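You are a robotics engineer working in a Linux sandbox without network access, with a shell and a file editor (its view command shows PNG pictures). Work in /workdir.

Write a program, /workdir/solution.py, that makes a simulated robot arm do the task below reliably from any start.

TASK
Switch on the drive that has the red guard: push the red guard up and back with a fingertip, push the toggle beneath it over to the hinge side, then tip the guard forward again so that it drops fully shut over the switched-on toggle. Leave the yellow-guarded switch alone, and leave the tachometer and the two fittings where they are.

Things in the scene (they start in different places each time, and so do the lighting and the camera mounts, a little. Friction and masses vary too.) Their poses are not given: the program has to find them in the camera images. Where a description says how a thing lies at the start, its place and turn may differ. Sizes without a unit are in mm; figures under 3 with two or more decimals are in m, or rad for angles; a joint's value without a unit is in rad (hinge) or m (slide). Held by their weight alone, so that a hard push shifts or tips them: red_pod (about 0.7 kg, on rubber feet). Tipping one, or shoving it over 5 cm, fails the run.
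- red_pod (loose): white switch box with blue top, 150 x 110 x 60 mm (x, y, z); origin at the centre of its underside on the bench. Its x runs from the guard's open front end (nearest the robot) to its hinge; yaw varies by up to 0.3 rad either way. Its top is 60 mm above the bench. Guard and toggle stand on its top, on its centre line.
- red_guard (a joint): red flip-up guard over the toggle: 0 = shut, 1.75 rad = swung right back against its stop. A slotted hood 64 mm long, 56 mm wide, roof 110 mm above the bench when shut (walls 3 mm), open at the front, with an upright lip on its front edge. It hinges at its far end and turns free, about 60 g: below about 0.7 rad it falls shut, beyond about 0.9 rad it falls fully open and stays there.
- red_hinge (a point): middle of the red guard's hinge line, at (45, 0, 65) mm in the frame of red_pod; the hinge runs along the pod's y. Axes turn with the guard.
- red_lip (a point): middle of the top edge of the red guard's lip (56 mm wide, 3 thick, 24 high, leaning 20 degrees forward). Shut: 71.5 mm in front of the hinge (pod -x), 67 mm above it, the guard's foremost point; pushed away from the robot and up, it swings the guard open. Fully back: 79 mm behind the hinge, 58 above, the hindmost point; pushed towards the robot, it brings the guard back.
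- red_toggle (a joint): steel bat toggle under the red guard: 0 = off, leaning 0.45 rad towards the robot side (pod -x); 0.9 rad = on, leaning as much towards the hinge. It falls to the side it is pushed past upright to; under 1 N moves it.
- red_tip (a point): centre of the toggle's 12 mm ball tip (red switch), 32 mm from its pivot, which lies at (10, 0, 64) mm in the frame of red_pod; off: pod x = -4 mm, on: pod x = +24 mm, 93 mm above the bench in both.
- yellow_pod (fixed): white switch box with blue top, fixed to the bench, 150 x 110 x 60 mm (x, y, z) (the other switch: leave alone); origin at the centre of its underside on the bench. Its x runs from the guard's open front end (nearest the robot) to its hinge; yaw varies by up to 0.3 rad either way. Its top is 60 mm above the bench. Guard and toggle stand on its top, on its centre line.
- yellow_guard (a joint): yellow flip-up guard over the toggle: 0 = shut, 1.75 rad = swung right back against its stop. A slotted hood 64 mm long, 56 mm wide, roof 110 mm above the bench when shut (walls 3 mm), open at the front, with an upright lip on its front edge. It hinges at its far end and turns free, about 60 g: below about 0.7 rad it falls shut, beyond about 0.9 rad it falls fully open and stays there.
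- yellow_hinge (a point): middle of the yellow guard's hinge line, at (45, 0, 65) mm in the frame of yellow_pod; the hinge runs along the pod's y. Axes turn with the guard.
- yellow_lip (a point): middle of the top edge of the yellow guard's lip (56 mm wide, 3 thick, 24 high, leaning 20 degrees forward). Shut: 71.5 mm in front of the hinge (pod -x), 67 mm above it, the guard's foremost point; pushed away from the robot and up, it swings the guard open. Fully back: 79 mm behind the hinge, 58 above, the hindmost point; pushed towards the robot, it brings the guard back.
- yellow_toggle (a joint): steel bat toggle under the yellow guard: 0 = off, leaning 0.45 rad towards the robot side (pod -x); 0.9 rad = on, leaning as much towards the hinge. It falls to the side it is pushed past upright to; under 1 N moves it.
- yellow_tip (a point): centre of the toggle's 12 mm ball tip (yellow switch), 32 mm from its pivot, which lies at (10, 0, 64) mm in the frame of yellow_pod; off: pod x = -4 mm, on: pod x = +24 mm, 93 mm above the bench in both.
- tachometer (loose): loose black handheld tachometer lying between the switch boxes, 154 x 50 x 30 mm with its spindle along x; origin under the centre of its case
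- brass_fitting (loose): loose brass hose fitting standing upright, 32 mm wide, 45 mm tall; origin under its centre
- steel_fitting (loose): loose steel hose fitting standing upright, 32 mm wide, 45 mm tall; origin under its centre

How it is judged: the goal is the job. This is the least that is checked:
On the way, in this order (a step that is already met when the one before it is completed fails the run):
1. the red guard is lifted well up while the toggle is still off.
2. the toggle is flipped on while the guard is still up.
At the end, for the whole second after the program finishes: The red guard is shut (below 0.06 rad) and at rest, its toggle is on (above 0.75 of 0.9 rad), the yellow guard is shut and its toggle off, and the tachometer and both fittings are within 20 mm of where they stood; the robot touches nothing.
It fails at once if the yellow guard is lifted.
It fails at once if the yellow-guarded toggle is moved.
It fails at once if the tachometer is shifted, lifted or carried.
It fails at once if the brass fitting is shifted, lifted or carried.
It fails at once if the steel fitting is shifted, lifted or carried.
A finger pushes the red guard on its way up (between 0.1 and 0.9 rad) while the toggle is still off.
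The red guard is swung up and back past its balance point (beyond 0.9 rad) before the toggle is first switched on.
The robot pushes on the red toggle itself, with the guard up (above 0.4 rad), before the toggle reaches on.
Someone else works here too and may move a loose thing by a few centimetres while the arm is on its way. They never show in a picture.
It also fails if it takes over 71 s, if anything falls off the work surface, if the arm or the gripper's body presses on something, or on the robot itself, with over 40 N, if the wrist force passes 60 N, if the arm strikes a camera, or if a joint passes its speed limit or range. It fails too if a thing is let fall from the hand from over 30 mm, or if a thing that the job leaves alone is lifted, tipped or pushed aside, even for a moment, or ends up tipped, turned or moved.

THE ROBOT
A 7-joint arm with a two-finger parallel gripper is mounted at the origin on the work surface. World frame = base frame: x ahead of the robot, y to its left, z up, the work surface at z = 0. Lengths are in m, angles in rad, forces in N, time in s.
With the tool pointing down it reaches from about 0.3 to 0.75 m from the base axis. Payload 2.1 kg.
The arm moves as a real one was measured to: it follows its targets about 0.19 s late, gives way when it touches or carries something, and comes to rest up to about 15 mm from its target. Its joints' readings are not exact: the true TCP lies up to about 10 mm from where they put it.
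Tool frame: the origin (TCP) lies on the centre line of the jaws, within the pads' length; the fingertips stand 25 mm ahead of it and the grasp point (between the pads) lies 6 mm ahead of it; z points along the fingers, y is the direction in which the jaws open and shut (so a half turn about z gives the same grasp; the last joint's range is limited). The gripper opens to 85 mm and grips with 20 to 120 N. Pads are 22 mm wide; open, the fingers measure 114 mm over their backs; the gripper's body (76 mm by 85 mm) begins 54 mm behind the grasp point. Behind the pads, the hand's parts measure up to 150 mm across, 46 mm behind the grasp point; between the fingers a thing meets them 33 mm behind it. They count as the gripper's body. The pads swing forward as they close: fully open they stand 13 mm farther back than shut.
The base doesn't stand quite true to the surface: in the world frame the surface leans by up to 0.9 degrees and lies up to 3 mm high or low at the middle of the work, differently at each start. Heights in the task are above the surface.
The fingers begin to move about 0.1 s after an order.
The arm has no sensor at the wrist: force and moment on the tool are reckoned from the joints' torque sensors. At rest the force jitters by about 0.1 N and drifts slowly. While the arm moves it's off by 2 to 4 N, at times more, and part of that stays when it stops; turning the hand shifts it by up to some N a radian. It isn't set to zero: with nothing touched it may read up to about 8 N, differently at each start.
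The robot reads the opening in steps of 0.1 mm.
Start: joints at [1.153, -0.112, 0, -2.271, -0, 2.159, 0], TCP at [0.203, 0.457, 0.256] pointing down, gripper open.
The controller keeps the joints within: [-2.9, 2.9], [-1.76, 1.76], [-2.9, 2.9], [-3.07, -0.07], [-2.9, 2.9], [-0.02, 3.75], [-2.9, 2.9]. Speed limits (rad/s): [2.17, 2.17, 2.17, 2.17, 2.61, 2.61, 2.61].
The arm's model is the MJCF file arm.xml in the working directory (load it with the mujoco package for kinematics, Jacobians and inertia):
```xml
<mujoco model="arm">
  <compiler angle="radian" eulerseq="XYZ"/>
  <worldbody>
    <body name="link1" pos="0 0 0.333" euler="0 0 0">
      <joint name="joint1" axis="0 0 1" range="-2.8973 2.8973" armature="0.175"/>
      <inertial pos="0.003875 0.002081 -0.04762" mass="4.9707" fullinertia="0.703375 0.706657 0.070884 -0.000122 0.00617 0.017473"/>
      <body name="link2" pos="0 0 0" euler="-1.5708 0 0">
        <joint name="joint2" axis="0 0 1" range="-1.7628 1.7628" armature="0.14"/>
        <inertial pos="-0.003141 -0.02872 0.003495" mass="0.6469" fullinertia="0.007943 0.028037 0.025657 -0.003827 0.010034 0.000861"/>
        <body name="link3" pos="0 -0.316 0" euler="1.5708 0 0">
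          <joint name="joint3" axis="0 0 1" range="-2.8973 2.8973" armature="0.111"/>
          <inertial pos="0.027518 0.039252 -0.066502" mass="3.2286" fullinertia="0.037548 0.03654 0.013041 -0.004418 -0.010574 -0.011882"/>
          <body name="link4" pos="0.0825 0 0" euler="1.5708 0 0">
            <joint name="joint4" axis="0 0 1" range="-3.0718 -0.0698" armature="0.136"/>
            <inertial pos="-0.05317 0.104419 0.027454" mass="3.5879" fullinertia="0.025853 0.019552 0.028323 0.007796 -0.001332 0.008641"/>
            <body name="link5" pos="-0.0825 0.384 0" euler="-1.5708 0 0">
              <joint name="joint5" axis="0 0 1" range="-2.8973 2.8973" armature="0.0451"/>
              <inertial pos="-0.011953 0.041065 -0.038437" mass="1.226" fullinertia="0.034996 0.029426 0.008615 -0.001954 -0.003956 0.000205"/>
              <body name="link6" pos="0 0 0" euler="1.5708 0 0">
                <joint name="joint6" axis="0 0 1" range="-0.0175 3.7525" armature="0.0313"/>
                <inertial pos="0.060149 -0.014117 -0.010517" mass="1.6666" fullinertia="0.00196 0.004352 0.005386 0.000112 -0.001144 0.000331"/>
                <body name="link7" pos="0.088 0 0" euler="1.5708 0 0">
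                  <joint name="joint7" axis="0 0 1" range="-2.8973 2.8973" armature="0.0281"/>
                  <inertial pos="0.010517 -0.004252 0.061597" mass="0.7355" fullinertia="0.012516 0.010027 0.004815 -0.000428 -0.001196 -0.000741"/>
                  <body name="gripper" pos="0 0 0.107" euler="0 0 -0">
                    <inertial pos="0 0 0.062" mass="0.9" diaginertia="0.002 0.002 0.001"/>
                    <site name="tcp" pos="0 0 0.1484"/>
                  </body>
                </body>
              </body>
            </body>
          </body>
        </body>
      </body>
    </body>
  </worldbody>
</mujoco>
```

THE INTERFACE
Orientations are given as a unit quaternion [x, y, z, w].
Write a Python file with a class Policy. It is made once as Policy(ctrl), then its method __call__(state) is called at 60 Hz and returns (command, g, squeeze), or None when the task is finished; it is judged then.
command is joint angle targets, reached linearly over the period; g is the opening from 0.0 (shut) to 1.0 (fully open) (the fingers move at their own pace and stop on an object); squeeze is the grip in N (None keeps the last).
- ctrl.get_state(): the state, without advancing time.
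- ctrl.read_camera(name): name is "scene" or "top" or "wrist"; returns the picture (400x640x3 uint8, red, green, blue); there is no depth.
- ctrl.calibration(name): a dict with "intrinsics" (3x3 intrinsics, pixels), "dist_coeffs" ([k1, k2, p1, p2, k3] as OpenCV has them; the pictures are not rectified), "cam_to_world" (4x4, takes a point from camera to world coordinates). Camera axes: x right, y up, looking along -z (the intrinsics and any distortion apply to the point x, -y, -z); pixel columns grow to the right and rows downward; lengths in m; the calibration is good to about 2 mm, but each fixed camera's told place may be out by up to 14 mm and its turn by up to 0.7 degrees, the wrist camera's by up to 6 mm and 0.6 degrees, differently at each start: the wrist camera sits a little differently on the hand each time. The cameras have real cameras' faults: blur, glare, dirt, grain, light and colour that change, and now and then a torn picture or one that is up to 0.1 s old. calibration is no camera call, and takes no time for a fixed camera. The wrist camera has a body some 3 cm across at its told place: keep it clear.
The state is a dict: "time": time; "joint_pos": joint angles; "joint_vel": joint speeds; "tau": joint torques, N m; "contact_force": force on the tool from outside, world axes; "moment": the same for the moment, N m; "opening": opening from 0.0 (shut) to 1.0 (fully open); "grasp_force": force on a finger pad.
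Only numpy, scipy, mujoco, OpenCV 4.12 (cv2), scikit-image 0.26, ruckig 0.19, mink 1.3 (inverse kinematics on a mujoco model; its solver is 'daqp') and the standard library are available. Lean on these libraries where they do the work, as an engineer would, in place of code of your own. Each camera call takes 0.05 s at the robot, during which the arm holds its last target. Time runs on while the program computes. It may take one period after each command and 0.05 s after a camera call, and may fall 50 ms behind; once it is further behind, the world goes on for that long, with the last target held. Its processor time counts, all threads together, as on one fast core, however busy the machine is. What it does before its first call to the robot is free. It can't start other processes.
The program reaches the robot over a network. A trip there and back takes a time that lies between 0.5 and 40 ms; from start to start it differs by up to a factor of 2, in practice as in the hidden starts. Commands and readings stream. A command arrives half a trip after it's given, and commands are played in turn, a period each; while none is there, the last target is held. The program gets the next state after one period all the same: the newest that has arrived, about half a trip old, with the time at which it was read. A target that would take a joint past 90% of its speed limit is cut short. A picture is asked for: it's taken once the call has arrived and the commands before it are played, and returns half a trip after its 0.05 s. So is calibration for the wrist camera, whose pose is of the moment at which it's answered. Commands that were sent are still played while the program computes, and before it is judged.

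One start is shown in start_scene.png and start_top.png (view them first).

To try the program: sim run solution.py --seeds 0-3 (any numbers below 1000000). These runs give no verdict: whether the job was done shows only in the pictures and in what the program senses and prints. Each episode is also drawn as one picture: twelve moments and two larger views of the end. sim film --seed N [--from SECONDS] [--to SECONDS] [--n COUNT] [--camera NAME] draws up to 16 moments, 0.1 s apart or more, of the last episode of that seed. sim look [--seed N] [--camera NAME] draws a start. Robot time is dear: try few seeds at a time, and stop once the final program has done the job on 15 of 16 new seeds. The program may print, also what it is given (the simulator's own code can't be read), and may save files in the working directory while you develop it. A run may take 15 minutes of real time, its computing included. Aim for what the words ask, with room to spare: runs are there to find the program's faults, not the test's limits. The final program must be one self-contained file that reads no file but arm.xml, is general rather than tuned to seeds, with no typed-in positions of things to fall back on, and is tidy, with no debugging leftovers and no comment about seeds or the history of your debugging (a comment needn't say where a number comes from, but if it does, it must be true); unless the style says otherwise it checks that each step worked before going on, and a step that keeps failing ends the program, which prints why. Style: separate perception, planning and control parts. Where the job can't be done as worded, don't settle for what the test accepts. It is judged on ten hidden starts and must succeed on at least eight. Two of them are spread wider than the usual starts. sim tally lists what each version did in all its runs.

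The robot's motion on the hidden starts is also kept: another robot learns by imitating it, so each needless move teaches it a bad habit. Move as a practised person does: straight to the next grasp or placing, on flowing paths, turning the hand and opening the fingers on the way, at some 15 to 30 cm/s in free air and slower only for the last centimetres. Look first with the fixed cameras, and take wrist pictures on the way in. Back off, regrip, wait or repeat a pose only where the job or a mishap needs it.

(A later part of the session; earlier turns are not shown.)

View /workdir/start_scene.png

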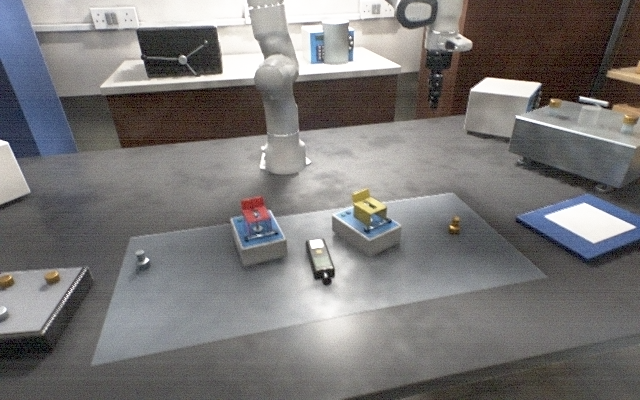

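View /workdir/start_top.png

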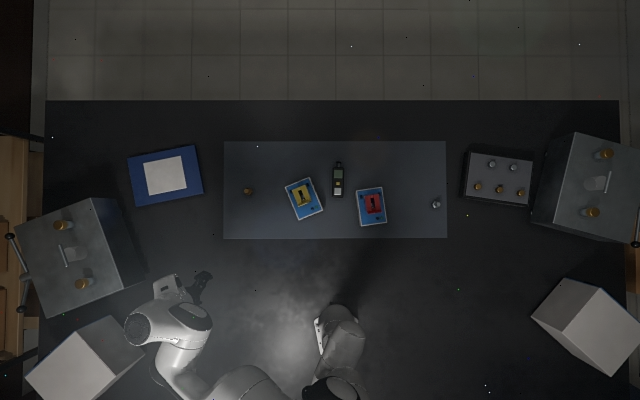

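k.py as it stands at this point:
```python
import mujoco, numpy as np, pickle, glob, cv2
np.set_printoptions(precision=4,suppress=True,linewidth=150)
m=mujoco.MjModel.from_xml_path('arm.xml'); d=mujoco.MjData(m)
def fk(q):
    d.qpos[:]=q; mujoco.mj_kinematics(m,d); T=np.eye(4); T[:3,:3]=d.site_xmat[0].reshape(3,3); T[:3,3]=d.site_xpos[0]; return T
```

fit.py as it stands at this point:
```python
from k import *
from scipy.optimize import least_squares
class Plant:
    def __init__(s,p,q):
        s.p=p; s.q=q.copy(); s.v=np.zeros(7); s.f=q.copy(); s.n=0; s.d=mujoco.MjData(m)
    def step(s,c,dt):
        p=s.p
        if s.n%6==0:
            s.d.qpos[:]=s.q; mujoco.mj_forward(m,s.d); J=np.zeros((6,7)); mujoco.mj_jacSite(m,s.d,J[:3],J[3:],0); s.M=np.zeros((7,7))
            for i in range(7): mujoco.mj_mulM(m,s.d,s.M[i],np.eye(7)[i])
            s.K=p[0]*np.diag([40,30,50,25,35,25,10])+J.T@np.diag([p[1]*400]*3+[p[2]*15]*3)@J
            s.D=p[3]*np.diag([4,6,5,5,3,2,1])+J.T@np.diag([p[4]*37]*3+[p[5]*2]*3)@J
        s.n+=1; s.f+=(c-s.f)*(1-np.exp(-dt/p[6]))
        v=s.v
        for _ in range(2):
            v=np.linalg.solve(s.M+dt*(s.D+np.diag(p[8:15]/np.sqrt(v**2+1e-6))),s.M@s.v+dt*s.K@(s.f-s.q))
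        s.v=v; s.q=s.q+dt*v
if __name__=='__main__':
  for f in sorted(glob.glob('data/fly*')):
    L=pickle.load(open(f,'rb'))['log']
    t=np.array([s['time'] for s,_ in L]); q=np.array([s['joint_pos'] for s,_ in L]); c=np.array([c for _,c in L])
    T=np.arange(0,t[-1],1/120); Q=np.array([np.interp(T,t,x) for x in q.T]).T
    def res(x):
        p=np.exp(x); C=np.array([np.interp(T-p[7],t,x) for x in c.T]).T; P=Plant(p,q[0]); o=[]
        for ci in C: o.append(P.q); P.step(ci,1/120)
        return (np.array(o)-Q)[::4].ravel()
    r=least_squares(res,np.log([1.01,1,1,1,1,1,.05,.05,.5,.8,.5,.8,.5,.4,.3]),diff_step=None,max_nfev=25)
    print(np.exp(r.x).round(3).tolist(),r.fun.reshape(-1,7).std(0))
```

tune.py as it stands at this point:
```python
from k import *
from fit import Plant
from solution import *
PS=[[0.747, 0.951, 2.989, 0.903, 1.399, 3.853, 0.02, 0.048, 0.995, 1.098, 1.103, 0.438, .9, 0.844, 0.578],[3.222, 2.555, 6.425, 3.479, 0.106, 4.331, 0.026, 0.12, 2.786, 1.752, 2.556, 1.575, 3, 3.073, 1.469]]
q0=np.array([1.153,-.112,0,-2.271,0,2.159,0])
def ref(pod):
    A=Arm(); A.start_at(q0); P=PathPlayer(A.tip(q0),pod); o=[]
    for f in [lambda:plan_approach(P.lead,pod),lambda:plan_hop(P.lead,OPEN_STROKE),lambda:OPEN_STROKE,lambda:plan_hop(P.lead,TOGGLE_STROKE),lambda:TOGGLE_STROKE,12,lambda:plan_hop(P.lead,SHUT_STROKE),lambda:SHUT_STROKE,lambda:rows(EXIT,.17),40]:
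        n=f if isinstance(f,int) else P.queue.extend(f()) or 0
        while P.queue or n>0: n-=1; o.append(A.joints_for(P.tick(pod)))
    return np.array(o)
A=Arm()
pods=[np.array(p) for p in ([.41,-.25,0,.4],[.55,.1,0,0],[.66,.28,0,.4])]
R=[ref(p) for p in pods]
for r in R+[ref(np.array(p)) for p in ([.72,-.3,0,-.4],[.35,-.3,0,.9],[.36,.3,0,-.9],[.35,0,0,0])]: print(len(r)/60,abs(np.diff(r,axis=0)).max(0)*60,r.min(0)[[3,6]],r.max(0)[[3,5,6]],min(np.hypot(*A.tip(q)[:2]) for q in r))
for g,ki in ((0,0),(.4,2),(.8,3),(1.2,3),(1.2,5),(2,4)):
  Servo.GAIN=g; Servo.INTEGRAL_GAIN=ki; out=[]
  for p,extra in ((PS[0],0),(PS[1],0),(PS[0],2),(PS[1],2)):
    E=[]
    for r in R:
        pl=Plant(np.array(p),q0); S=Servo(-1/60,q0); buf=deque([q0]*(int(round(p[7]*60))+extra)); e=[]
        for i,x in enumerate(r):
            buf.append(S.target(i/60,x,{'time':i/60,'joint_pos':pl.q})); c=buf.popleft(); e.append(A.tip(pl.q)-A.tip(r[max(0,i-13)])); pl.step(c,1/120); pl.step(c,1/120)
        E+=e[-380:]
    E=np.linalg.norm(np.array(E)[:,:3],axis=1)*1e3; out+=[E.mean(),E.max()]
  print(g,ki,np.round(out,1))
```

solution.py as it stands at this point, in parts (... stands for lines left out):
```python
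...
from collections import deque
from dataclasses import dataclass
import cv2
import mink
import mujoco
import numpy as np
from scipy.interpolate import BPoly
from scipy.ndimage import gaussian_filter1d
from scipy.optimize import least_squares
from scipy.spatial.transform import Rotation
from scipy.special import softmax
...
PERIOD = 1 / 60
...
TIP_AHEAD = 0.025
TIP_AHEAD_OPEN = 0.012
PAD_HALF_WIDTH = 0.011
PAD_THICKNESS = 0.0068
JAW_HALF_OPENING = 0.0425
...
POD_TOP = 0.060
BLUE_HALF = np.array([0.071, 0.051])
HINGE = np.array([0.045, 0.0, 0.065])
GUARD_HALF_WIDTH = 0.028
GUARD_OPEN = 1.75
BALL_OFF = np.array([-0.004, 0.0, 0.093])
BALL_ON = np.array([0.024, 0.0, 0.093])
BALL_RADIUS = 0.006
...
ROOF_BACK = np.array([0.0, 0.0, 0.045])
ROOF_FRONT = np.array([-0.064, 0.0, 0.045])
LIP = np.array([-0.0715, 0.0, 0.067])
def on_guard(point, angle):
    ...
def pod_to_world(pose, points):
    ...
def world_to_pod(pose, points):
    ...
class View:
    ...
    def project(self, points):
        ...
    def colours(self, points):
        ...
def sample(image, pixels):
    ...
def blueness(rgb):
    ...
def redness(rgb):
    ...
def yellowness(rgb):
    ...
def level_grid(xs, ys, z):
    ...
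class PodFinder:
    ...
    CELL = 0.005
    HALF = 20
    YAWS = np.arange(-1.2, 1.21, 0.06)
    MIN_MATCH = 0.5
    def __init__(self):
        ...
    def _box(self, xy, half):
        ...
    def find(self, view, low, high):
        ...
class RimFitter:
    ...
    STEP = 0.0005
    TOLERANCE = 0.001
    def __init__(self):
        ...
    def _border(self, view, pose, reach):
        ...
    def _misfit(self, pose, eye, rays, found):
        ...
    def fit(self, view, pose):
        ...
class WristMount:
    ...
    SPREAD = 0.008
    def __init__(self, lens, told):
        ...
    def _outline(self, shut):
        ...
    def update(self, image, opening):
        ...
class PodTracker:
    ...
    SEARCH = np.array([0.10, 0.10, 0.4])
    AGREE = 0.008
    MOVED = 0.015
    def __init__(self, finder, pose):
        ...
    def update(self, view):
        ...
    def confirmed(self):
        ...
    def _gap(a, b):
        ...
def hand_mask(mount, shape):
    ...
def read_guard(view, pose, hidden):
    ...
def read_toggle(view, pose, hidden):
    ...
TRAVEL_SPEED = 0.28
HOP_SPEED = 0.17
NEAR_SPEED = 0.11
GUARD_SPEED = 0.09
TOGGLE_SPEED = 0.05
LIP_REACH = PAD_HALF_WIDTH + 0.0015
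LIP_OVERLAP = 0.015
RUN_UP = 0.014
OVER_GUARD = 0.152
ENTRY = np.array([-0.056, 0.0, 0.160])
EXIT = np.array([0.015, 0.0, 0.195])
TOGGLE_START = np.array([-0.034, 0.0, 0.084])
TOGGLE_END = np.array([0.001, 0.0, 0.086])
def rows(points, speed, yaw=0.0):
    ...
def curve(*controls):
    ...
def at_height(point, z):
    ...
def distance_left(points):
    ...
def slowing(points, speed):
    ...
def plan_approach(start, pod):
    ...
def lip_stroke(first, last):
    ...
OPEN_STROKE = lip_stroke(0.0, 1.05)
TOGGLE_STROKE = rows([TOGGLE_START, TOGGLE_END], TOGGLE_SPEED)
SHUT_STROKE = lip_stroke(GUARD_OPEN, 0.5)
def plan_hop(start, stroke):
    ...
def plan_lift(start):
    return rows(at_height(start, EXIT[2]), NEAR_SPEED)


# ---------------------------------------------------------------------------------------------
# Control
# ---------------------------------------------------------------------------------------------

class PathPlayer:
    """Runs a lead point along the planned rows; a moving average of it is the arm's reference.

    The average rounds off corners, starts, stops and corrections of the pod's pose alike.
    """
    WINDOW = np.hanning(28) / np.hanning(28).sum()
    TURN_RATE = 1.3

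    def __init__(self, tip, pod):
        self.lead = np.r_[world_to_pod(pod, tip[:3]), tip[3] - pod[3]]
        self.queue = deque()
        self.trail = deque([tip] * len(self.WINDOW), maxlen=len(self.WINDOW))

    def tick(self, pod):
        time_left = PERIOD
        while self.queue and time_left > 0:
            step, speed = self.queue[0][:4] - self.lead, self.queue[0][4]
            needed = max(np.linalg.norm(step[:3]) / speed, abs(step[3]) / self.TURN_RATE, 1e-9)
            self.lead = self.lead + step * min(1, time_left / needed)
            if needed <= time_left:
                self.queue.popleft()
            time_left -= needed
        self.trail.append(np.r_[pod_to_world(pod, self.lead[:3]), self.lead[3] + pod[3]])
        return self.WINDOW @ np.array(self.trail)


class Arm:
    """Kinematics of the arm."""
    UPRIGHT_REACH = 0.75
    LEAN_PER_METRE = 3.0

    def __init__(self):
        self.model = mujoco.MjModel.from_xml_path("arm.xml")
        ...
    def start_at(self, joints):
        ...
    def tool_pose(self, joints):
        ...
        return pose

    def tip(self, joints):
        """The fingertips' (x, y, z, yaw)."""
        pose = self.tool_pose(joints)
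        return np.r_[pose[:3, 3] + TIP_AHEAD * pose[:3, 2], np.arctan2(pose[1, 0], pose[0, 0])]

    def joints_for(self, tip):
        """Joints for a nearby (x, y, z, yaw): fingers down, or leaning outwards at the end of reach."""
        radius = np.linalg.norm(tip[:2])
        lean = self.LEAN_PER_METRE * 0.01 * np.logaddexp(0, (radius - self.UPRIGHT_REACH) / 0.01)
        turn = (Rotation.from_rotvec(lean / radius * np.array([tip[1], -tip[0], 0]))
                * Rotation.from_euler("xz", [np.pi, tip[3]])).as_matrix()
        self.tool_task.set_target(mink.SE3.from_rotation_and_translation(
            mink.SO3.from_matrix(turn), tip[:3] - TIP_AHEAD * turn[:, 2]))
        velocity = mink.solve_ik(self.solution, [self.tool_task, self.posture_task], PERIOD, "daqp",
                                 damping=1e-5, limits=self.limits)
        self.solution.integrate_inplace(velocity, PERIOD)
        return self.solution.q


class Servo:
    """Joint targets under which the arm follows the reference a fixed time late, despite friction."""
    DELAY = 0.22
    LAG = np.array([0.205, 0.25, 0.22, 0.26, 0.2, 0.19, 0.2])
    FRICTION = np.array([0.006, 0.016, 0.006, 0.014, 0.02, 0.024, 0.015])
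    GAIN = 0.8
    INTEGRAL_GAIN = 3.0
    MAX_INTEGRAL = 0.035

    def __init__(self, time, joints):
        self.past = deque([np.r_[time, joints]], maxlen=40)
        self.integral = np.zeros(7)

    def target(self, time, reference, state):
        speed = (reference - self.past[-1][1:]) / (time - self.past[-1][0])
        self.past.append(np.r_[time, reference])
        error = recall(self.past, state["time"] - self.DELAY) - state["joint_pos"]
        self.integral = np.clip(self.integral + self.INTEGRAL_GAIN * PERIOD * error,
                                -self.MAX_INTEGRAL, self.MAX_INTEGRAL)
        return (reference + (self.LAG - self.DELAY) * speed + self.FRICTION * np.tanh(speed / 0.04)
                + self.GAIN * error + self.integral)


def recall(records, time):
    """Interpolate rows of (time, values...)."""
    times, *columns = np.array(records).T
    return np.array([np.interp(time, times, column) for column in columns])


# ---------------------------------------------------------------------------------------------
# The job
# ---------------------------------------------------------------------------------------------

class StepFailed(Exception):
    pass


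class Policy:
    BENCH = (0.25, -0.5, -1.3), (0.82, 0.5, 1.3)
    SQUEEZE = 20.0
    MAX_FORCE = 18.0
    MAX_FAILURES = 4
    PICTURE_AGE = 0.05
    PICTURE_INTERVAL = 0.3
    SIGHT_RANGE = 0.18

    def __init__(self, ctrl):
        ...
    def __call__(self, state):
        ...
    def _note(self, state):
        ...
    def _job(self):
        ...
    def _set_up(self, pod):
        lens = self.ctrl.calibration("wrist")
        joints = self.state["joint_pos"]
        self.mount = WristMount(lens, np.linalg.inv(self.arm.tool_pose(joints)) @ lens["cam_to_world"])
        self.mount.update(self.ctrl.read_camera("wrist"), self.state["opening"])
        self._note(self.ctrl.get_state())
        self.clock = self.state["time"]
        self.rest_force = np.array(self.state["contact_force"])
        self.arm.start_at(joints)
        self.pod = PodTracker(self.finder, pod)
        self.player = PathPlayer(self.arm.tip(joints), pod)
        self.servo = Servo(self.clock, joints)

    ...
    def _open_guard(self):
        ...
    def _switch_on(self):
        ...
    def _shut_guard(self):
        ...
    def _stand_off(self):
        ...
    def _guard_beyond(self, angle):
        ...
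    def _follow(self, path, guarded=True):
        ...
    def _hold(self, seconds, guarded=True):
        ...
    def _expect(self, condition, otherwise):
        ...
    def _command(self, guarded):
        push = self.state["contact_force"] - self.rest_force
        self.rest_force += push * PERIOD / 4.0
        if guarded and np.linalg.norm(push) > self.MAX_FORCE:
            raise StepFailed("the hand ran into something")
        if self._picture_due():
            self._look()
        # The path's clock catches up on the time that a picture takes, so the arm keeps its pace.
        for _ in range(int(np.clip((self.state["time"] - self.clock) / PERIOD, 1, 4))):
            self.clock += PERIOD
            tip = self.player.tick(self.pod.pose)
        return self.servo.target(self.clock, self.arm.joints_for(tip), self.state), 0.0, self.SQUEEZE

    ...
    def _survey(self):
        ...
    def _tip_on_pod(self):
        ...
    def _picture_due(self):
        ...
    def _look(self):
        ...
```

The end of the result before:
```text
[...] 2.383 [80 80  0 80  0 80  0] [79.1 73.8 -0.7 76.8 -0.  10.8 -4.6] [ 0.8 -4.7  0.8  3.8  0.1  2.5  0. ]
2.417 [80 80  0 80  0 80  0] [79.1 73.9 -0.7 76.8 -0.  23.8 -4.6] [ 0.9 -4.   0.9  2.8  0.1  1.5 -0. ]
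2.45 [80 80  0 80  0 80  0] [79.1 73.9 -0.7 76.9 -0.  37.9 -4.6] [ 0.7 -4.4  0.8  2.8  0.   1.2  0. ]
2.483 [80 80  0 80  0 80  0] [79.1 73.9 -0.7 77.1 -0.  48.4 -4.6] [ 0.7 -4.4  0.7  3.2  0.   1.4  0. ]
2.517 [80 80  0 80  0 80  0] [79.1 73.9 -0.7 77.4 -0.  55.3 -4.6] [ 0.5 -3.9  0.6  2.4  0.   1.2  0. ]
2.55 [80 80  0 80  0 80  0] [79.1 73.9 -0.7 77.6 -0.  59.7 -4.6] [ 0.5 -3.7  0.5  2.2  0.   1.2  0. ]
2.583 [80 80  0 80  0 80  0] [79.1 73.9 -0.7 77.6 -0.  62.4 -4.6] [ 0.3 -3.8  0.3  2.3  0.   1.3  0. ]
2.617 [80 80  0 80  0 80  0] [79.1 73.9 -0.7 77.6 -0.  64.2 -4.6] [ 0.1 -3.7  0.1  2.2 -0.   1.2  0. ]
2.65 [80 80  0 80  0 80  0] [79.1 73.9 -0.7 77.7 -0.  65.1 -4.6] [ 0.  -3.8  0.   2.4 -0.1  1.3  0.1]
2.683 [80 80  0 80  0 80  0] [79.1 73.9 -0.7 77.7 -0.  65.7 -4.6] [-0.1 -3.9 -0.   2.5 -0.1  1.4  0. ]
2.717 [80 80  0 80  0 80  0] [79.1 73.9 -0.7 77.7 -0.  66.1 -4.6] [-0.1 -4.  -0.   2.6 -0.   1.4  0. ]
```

```bash
cd /workdir; sed -i 's/s.D=p\[3\]\*np.diag(\[4,6,5,5,3,2,1\])/s.D=np.diag(p[15:22])/; s/dt\*s.K@(s.f-s.q))/dt*(s.K@(s.f-s.q)+p[22:29]))/' fit.py
cat > fit2.py <<'E'
from fit import *
import sys
f=sys.argv[1]
L=pickle.load(open(f,'rb'))['log']
t=np.array([s['time'] for s,_ in L]); q=np.array([s['joint_pos'] for s,_ in L]); c=np.array([c for _,c in L])
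T=np.arange(0,t[-1],1/120); Q=np.array([np.interp(T,t,x) for x in q.T]).T
p0=np.array([1,1,1,1,1,1,.008,.07,.8,1,.8,1,.8,.5,.4,4,6,5,5,3,2,1.])
par=lambda x:np.r_[p0*np.exp(x[:22]),x[22:]]
w=np.r_[[.3]*7,[.01]*22]
def res(x):
    p=par(x); C=np.array([np.interp(T-p[7],t,x) for x in c.T]).T; P=Plant(p,q[0]); o=[]
    for ci in C: o.append(P.q); P.step(ci,1/120)
    return np.r_[(np.array(o)-Q)[::4].ravel(),w*x]
r=least_squares(res,np.zeros(29),max_nfev=15)
print(par(r.x).round(3).tolist(),r.fun[:-29].reshape(-1,7).std(0)); np.save(f+'.npy',par(r.x))
E
for f in data/step.pkl data/fly*.pkl; do OMP_NUM_THREADS=1 python fit2.py $f & done; wait
```

```text
[1.043, 0.955, 1.014, 1.0, 1.002, 1.001, 0.008, 0.08, 0.699, 0.785, 0.636, 0.919, 1.088, 1.128, 0.239, 5.987, 8.405, 6.322, 4.289, 4.039, 1.547, 2.41, -0.505, -0.253, -0.729, 0.639, -0.24, 0.391, -0.02] [0.0018 0.0009 0.0017 0.0023 0.0039 0.0016 0.0019]
[1.057, 0.922, 0.994, 1.0, 1.029, 1.036, 0.008, 0.075, 0.584, 1.116, 0.635, 0.774, 1.057, 0.877, 0.403, 6.989, 7.257, 3.703, 6.336, 3.003, 0.903, 1.297, -0.345, 0.015, -0.528, 0.315, -0.081, 0.266, -0.018] [0.0008 0.0028 0.0009 0.0037 0.0002 0.0033 0.0012]
[1.039, 0.959, 1.008, 1.0, 0.996, 1.021, 0.008, 0.071, 0.693, 0.949, 0.668, 0.68, 2.273, 0.997, 0.419, 7.509, 7.586, 5.175, 5.531, 3.004, 2.596, 1.007, 0.137, -0.086, -0.199, 0.796, 0.236, 0.47, -0.019] [0.0016 0.0022 0.0021 0.0026 0.0004 0.0025 0.0015]
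```

```bash
cd /workdir; python - <<'E'
s=open('solution.py').read()
a=s.index('class Servo:'); b=s.index('def recall(')
s=s[:a]+'''class Servo:
    """Joint targets under which the arm follows the reference closely, a fixed time late.

    The arm acts as a damped spring, in its joints and at its tool, working against friction
    (figures fitted to its motion in free air). The target is set ahead by the stretch that the
    motion needs, and a bounded PI term takes up the rest.
    """
    DELAY = 0.095
    JOINT_SPRING = np.diag([42, 32, 52, 26, 36, 26, 10.5])
    TOOL_SPRING = np.diag([380, 380, 380, 15, 15, 15])
    JOINT_DAMPER = np.diag([6.8, 7.7, 5.0, 5.4, 3.3, 1.7, 1.4])
    TOOL_DAMPER = np.diag([37, 37, 37, 2, 2, 2])
    FRICTION = np.array([0.65, 0.95, 0.65, 0.8, 1.1, 1.0, 0.35])
    GAIN = 0.8
    INTEGRAL_GAIN = 3.0
    MAX_CORRECTION = 0.035

    def __init__(self, arm, time, joints):
        self.arm = arm
        self.references = deque([np.r_[time - n * PERIOD, joints] for n in (2, 1, 0)], maxlen=30)
        self.integral = np.zeros(7)

    def add(self, time, joints):
        self.references.append(np.r_[time, joints])

    def target(self, state):
        older, old, joints = (self.references[i][1:] for i in (-3, -2, -1))
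        speed = (joints - old) / PERIOD
        acceleration = (joints - 2 * old + older) / PERIOD ** 2
        jacobian, torque = self.arm.dynamics(joints, acceleration)
        torque += (self.JOINT_DAMPER + jacobian.T @ self.TOOL_DAMPER @ jacobian) @ speed
        torque += self.FRICTION * np.tanh(speed / 0.02)
        stretch = np.linalg.solve(self.JOINT_SPRING + jacobian.T @ self.TOOL_SPRING @ jacobian, torque)
        bound = self.MAX_CORRECTION
        error = np.clip(recall(self.references, state["time"] - self.DELAY) - state["joint_pos"], -bound, bound)
        self.integral = np.clip(self.integral + self.INTEGRAL_GAIN * PERIOD * error, -bound, bound)
        return joints + stretch + self.GAIN * error + self.integral


'''+s[b:]
s=s.replace('''    def joints_for(self''','''    def dynamics(self, joints, acceleration):
        """The tool's Jacobian, and the torque that an acceleration takes."""
        self.data.qpos[:] = joints
        mujoco.mj_forward(self.model, self.data)
        jacobian, torque = np.zeros((6, 7)), np.zeros(7)
        mujoco.mj_jacSite(self.model, self.data, jacobian[:3], jacobian[3:], self.model.site("tcp").id)
        mujoco.mj_mulM(self.model, self.data, torque, acceleration)
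        return jacobian, torque

    def joints_for(self''').replace('"""Kinematics of the arm."""','"""Kinematics and inertia of the arm."""')
s=s.replace("Servo(self.clock, joints)","Servo(self.arm, self.clock, joints)").replace('''            tip = self.player.tick(self.pod.pose)
        return self.servo.target(self.clock, self.arm.joints_for(tip), self.state), 0.0''','''            self.servo.add(self.clock, self.arm.joints_for(self.player.tick(self.pod.pose)))
        return self.servo.target(self.state), 0.0''')
open('solution.py','w').write(s)
s=open('tune.py').read()
s=s.replace("q0=np","PS=[np.load(f) for f in glob.glob('data/*.npy')]\nq0=np").replace("Servo(-1/60,q0)","Servo(A,-1/60,q0)").replace("buf.append(S.target(i/60,x,{","S.add(i/60,x); buf.append(S.target({").replace("i-13","i-6").replace("(PS[0],2),(PS[1],2)","(PS[2],0),(PS[1],2),(PS[2],3)").replace("(1.2,5),(2,4)","(.8,1.5),(1.6,3)")
open('tune.py','w').write(s)
E
OMP_NUM_THREADS=1 python tune.py | tail -6
```

```text
0 0 [ 2.8  6.3  3.9  8.   3.6  6.1  3.7  7.1  5.3 11.8]
0.4 2 [ 1.6  4.6  1.9  4.9  1.6  4.7  1.9  4.8  4.6 12.1]
0.8 3 [ 1.4  4.1  1.6  4.4  1.7  4.4  2.6  5.9  7.2 19.6]
1.2 3 [ 1.3  3.7  1.5  4.2  2.   7.   3.   8.5 13.  36.8]
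0.8 1.5 [ 1.4  3.9  1.7  4.2  1.5  4.3  2.   4.7  5.2 12.8]
1.6 3 [ 1.4  4.   1.4  3.8  4.5 15.4 14.7 45.  32.7 61.8]
```

```bash
cd /workdir; sed -i 's/    GAIN = 0.8/    GAIN = 0.5/; s/INTEGRAL_GAIN = 3.0/INTEGRAL_GAIN = 2.0/' solution.py
cat > logger.txt <<'E'

import pickle
_P=Policy
class _C:
    def __init__(s,c): s.c=c; s.ims=[]
    def read_camera(s,n): s.ims.append(s.c.read_camera(n)); return s.ims[-1]
    def __getattr__(s,k): return getattr(s.c,k)
class Policy(_P):
    def __init__(s,c): super().__init__(_C(c)); s.D={'log':[],'pics':[],'x':[]}; np.set_printoptions(precision=1,suppress=True,linewidth=200)
    def _look(s):
        last=s.pod.sightings[-1] if s.pod.sightings else None
        super()._look(); seen=s.pod.sightings[-1] if s.pod.sightings and s.pod.sightings[-1] is not last else None
        s.D['pics'].append(dict(im=s.ctrl.ims[-1],t=s.picture_time,hand=s.arm.tool_pose(recall(s.history,s.picture_time)),mount=s.mount.pose.copy(),told=s.mount.told.pose,lens=s.mount.told.lens,seen=seen,pod=s.pod.pose,g=s.guard_angle,on=s.toggle_on,tip=s._tip_on_pod()))
    def __call__(s,st):
        r=super().__call__(st)
        if r is None:
            s.D['first']=s.ctrl.ims[:3]; n='data/run_%05d.pkl'%(int(s.ctrl.ims[0].sum())%100000); pickle.dump(s.D,open(n,'wb')); print(n)
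        else: s.D['log'].append((s.state,r[0])); s.D['x'].append((s.servo.references[-1],s.pod.pose))
        return r
E
cat > show.py <<'E'
from k import *
from solution import *
import sys
np.set_printoptions(precision=1,suppress=True,linewidth=200)
D=pickle.load(open(sys.argv[1],'rb')); A=Arm(); I=[]
for p in D['pics']:
    print(round(p['t'],2),'tip',p['tip']*1e3,'seen',None if p['seen'] is None else p['seen']*1e3,'mount',(p['mount']-p['told'])[:3,3]*1e3,p['g'],p['on'])
    a=p['im'][:,130:490,::-1].copy(); cv2.putText(a,'%.2f'%p['t'],(5,20),0,.6,(0,255,0),2); I.append(a[:350])
while len(I)%6: I.append(I[0]*0)
cv2.imwrite('z0.png',np.vstack([np.hstack(I[i:i+6]) for i in range(0,len(I),6)]))
t=np.array([s['time'] for s,_ in D['log']]); refs=[r for r,_ in D['x']]; pod=D['x'][-200][1]
P=np.array([world_to_pod(pod,A.tip(s['joint_pos'])[:3]) for s,_ in D['log']]); R=np.array([world_to_pod(pod,A.tip(recall(refs,x-Servo.DELAY))[:3]) for x in t]); F=np.array([s['contact_force'] for s,_ in D['log']])
im=np.full((1100,1400,3),255,np.uint8)
def line(x,y,c): cv2.polylines(im,[np.int32(np.c_[x,y])],False,c,1,cv2.LINE_AA)
for X,c in ((R,(0,160,0)),(P,(255,0,0)),*[(on_guard(np.array([ROOF_BACK*0,ROOF_BACK,ROOF_FRONT,LIP]),a),(0,0,255)) for a in (0,1.75)]): line(500+X[:,0]*3e3,700-X[:,2]*3e3,c)
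for b in (BALL_OFF,BALL_ON): cv2.circle(im,(int(500+b[0]*3e3),int(700-b[2]*3e3)),18,(0,0,0))
x=t/t[-1]*1390
for y in (750,850,1000): line([0,1400],[y,y],(150,)*3)
for k in range(int(t[-1])+1): line([k/t[-1]*1390]*2,[550,1100],(220,)*3)
line(x[1:],750-np.linalg.norm(np.diff(P,axis=0),axis=1)/np.maximum(np.diff(t),1e-3)*600,(0,0,0))
for j,c in enumerate(((0,0,255),(0,160,0),(255,0,0))): line(x,850-(P-R)[:,j]*1e4,c); line(x,1000-(F-F[0])[:,j]*10,c)
cv2.imwrite('z1.png',im)
E
cat solution.py logger.txt > dev.py; sim run dev.py --seeds 0 | tee out.txt; python show.py $(grep -o 'data/run.*pkl' out.txt)
```

View /workdir/z0.png

View /workdir/z1.png

```text
seed 0: ran (27.77 s, 0.3 s of it while the program computed)
  peaks (forces smoothed over 0.04 s; joint_speed as a share of its limit): {'wrist_N': 2.35, 'joint_speed': 0.36}
  printed:
    At 7.1 s: the guard did not stay open.
    At 12.6 s: the guard did not stay open.
    At 18.2 s: the guard did not stay open.
    At 23.8 s: the guard did not stay open.
    Stopped after 4 tries: the guard did not stay open.
    data/run_12077.pkl
seed 0 drawn, picture: /workdir/pics/film_7_0.png
1 run
1.68 tip [-180.8   66.4  235.6] seen [ 595.9  185.5   -7.4 -140.7] mount [-4.   1.4  3.5] None None
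1.99 tip [-106.1   27.7  223.2] seen None mount [-4.   1.1  3.9] None None
2.31 tip [-51.1   0.  186. ] seen [ 590.2  191.    -1.8 -129.6] mount [-4.1  1.2  3.8] 0.0 None
2.63 tip [-56.8   1.  156.2] seen [ 589.6  191.1    1.  -131. ] mount [-4.1  1.3  3.7] 0.0 None
2.96 tip [-54.9   1.8 121.4] seen [ 589.   191.1    2.3 -130.6] mount [-4.1  1.3  3.7] 0.0 None
3.29 tip [-39.9  -0.3 115.1] seen [ 589.6  191.4    3.1 -130. ] mount [-4.1  1.4  3.7] 0.0 None
3.62 tip [-17.7   0.3 133.7] seen [ 588.4  191.9    1.6 -129. ] mount [-4.2  1.5  3.6] 0.0 None
3.94 tip [  9.6   0.2 145.7] seen [ 588.   192.5    1.3 -127.6] mount [-4.2  1.5  3.6] 0.375 None
4.28 tip [ 40.   -0.7 148. ] seen [ 588.3  193.1    1.3 -129. ] mount [-4.2  1.5  3.6] 0.75 None
4.6 tip [ 39.    2.4 151.9] seen [ 583.8  196.2    4.5 -126.4] mount [-4.2  1.5  3.6] 0.875 None
4.92 tip [-15.4   0.2 149.1] seen [ 576.8  192.3   -0.8 -129.1] mount [-4.2  1.5  3.6] 0.875 None
5.26 tip [-33.6  -1.7 107.8] seen [ 588.3  191.6    1.3 -130.2] mount [-4.2  1.5  3.6] 0.875 None
5.58 tip [-34.   -0.9  84.3] seen [ 588.3  191.8    0.5 -131.1] mount [-4.1  1.5  3.6] 0.875 None
5.91 tip [-33.6  -0.3  84.2] seen [ 587.8  191.7    3.1 -129.3] mount [-4.1  1.5  3.6] 0.875 None
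6.24 tip [-33.6  -0.3  84.2] seen [ 587.8  191.7    3.1 -129.7] mount [-4.1  1.5  3.7] 0.875 None
6.57 tip [-33.6  -0.3  82.4] seen [ 587.8  191.7    3.1 -129.6] mount [-4.1  1.5  3.7] 0.875 None
6.89 tip [-33.6  -0.2  82.5] seen [ 587.8  191.7    3.1 -129.3] mount [-4.1  1.5  3.7] 0.875 None
7.23 tip [-33.4  -0.2  82.9] seen [ 587.9  191.7    3.2 -128.8] mount [-4.1  1.5  3.7] 0.875 None
7.55 tip [-32.4   0.4 110.7] seen [ 588.2  191.7    2.8 -128.1] mount [-4.1  1.5  3.7] 0.875 None
7.88 tip [-33.5  -0.1 144.1] seen [ 588.8  191.5    1.3 -129.6] mount [-4.1  1.5  3.7] 0.875 None
8.19 tip [-33.4   0.1 179.8] seen [ 589.3  191.5    9.7 -128. ] mount [-4.1  1.5  3.6] 0.875 None
8.5 tip [-11.2  -1.2 195.4] seen [ 589.7  191.6   -0.7 -128. ] mount [-4.1  1.5  3.6] 0.875 None
8.81 tip [ 42.6  -0.4 195. ] seen [ 588.4  193.1   -0.6 -126.6] mount [-4.2  1.5  3.6] 1.0 None
9.12 tip [ 56.3   1.6 198.2] seen [ 587.5  193.6    0.4 -126.3] mount [-4.1  1.5  3.6] 1.0 None
9.43 tip [ 55.   -0.6 196. ] seen [ 587.6  193.5    0.3 -126. ] mount [-4.1  1.5  3.7] 1.0 None
9.74 tip [ 55.7  -1.  196. ] seen [ 587.8  193.6    0.5 -126.4] mount [-4.1  1.5  3.7] 1.0 None
10.06 tip [ 49.1   0.  167.2] seen [ 585.5  194.1   -6.1 -124.3] mount [-4.1  1.5  3.7] 1.0 None
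10.37 tip [  6.5   2.2 150.2] seen [ 588.2  192.7    1.5 -127.5] mount [-4.1  1.5  3.7] 1.0 None
10.67 tip [-33.5  -1.6 128.3] seen [ 588.9  191.4    1.4 -130.1] mount [-4.1  1.5  3.7] 1.0 None
10.99 tip [-35.2  -1.1  88.7] seen [ 588.7  191.8   -1.3 -128.9] mount [-4.1  1.5  3.7] 1.0 None
11.3 tip [-34.8  -0.1  82.2] seen [ 587.8  191.6    3.1 -131.4] mount [-4.1  1.5  3.7] 1.0 None
11.61 tip [-34.7   0.2  82.3] seen [ 587.9  191.6    3.  -130.8] mount [-4.1  1.5  3.7] 1.0 None
11.92 tip [-34.3   0.3  81.1] seen [ 587.8  191.6    3.  -131.8] mount [-4.1  1.5  3.7] 1.0 None
12.23 tip [-33.5   0.7  83.4] seen [ 588.3  191.8    4.  -130.8] mount [-4.1  1.5  3.7] 1.0 None
12.54 tip [-33.    0.9  84.5] seen [ 587.8  191.7    3.1 -130.1] mount [-4.1  1.5  3.7] 1.0 None
12.86 tip [-34.3   0.1  87.5] seen [ 588.   191.7    3.6 -129.9] mount [-4.1  1.5  3.7] 1.0 None
13.17 tip [-32.2   1.3 120.8] seen [ 588.3  191.6    2.3 -130.3] mount [-4.1  1.5  3.7] 1.0 None
13.47 tip [-33.5   0.7 154.7] seen [ 588.9  191.5    0.9 -129.7] mount [-4.1  1.5  3.7] 1.0 None
13.79 tip [-32.8   1.  188.3] seen [ 589.5  191.5    0.7 -128.6] mount [-4.1  1.5  3.7] 1.0 None
14.1 tip [  1.5  -0.9 198.9] seen [ 596.2  190.8   -0.5 -128.2] mount [-4.1  1.5  3.7] 1.0 None
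14.41 tip [ 52.9  -0.3 193.9] seen [ 594.5  193.1   -0.5 -126.1] mount [-4.1  1.5  3.7] 1.0 None
14.72 tip [ 58.2   1.3 196.4] seen [ 587.7  193.8    0.3 -128.3] mount [-4.1  1.5  3.7] 1.0 None
15.03 tip [ 57.2  -0.8 194.9] seen [ 587.7  193.7    0.4 -125.9] mount [-4.1  1.5  3.7] 1.0 None
15.34 tip [ 57.8  -0.8 193.1] seen [ 587.6  193.7    0.2 -126.6] mount [-4.1  1.5  3.7] 1.0 None
15.66 tip [ 41.3   1.4 157.4] seen [ 586.6  193.9    0.3 -126.8] mount [-4.1  1.5  3.7] 0.875 None
15.97 tip [ -9.2   0.8 150.6] seen [ 576.1  193.6    1.8 -128.8] mount [-4.1  1.5  3.7] 0.875 None
16.27 tip [-35.8  -2.3 116. ] seen [ 588.8  191.4    2.2 -131. ] mount [-4.1  1.5  3.7] 0.875 None
16.59 tip [-34.7  -1.7  82.7] seen [ 588.1  191.7    2.7 -129.6] mount [-4.1  1.5  3.7] 0.875 None
16.9 tip [-34.6   0.4  82.1] seen [ 587.9  191.6    3.  -132. ] mount [-4.1  1.5  3.7] 0.875 None
17.21 tip [-34.5   0.6  82. ] seen [ 587.9  191.6    3.  -132.1] mount [-4.1  1.5  3.7] 0.875 None
17.52 tip [-34.3   0.6  82.2] seen [ 587.9  191.7    3.  -130.2] mount [-4.1  1.5  3.7] 0.875 None
17.83 tip [-34.    0.3  82.7] seen [ 587.9  191.8    3.1 -128.7] mount [-4.1  1.5  3.7] 0.875 None
18.14 tip [-33.8   0.3  82.9] seen [ 587.9  191.7    3.1 -130.3] mount [-4.1  1.5  3.7] 0.875 None
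18.46 tip [-34.6  -0.2  87.2] seen [ 587.9  191.8    3.7 -129.2] mount [-4.1  1.5  3.7] 0.875 None
18.77 tip [-32.9   0.6 120.8] seen [ 588.4  191.6    2.5 -130.3] mount [-4.1  1.5  3.7] 0.875 None
19.07 tip [-33.9   0.1 153. ] seen [ 589.   191.5    1.  -129.9] mount [-4.1  1.5  3.7] 0.875 None
19.39 tip [-34.2   0.2 186.7] seen [ 589.2  191.4    7.7 -127.1] mount [-4.1  1.5  3.7] 0.875 None
19.7 tip [ -2.4  -1.2 197.6] seen [ 596.1  190.7   -0.6 -128.9] mount [-4.1  1.5  3.7] 0.875 None
20.01 tip [ 51.5  -0.6 195.6] seen [ 588.2  193.5   -0.9 -126.5] mount [-4.1  1.5  3.7] 1.0 None
20.32 tip [ 57.3   0.6 196.6] seen [ 587.6  193.7    0.2 -127.1] mount [-4.1  1.5  3.7] 1.0 None
20.63 tip [ 57.1  -1.7 195.1] seen [ 587.7  193.7    0.5 -127. ] mount [-4.1  1.5  3.7] 1.0 None
20.94 tip [ 56.9  -0.4 194.5] seen [ 587.8  193.7    0.3 -127.5] mount [-4.1  1.5  3.8] 1.0 None
21.26 tip [ 46.4   0.3 163.1] seen [ 585.1  194.    -5.6 -125.8] mount [-4.1  1.5  3.8] 1.0 None
21.57 tip [ -0.1   1.3 151.6] seen [ 581.8  193.5    1.7 -127.7] mount [-4.1  1.5  3.7] 1.0 None
21.88 tip [-34.9  -2.4 123.4] seen [ 588.9  191.4    1.7 -130.8] mount [-4.1  1.5  3.7] 1.0 None
22.19 tip [-34.7  -2.1  85.6] seen [ 588.2  191.7    2.4 -131. ] mount [-4.1  1.5  3.7] 1.0 None
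22.5 tip [-34.5  -0.1  82.8] seen [ 588.   191.7    3.2 -130.3] mount [-4.1  1.5  3.7] 1.0 None
22.81 tip [-34.5  -0.1  82.1] seen [ 587.8  191.6    3.  -131.2] mount [-4.1  1.5  3.7] 1.0 None
23.12 tip [-34.3   0.   81.9] seen [ 587.9  191.7    3.2 -130.5] mount [-4.1  1.5  3.7] 1.0 None
23.43 tip [-33.8   0.2  82.8] seen [ 587.9  191.7    3.1 -130. ] mount [-4.1  1.5  3.7] 1.0 None
23.74 tip [-33.7   0.3  83.1] seen [ 587.9  191.8    3.  -129.3] mount [-4.1  1.5  3.7] 1.0 None
24.06 tip [-34.4  -0.1  88.3] seen [ 588.   191.8    3.7 -128.2] mount [-4.1  1.5  3.7] 1.0 None
24.37 tip [-32.9   0.7 121.4] seen [ 588.3  191.7    6.3 -129.6] mount [-4.1  1.5  3.7] 1.0 None
24.68 tip [-33.8   0.3 152.3] seen [ 589.   191.5    1.1 -129.5] mount [-4.1  1.5  3.7] 1.0 None
24.99 tip [-33.5   0.4 187.1] seen [ 589.6  191.5    4.7 -127.9] mount [-4.1  1.5  3.7] 1.0 None
25.3 tip [  0.   -1.7 196.2] seen [ 589.6  192.    -0.4 -128. ] mount [-4.1  1.5  3.7] 1.0 None
25.61 tip [ 50.8  -0.  195.8] seen [ 588.2  193.4   -0.7 -126.1] mount [-4.1  1.5  3.7] 1.0 None
25.93 tip [ 55.7   0.8 196.9] seen [ 587.6  193.7    0.1 -127.2] mount [-4.1  1.5  3.7] 1.0 None
26.23 tip [ 55.6  -1.  195.2] seen [ 587.7  193.6    0.5 -126.7] mount [-4.1  1.5  3.8] 1.0 None
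```

```text
read_image /workdir/z0.png failed: ret.returncode=1, ret.stderr=b'convert: the picture is 2160x4900 pixels; each side may be at most 4096\n'
```

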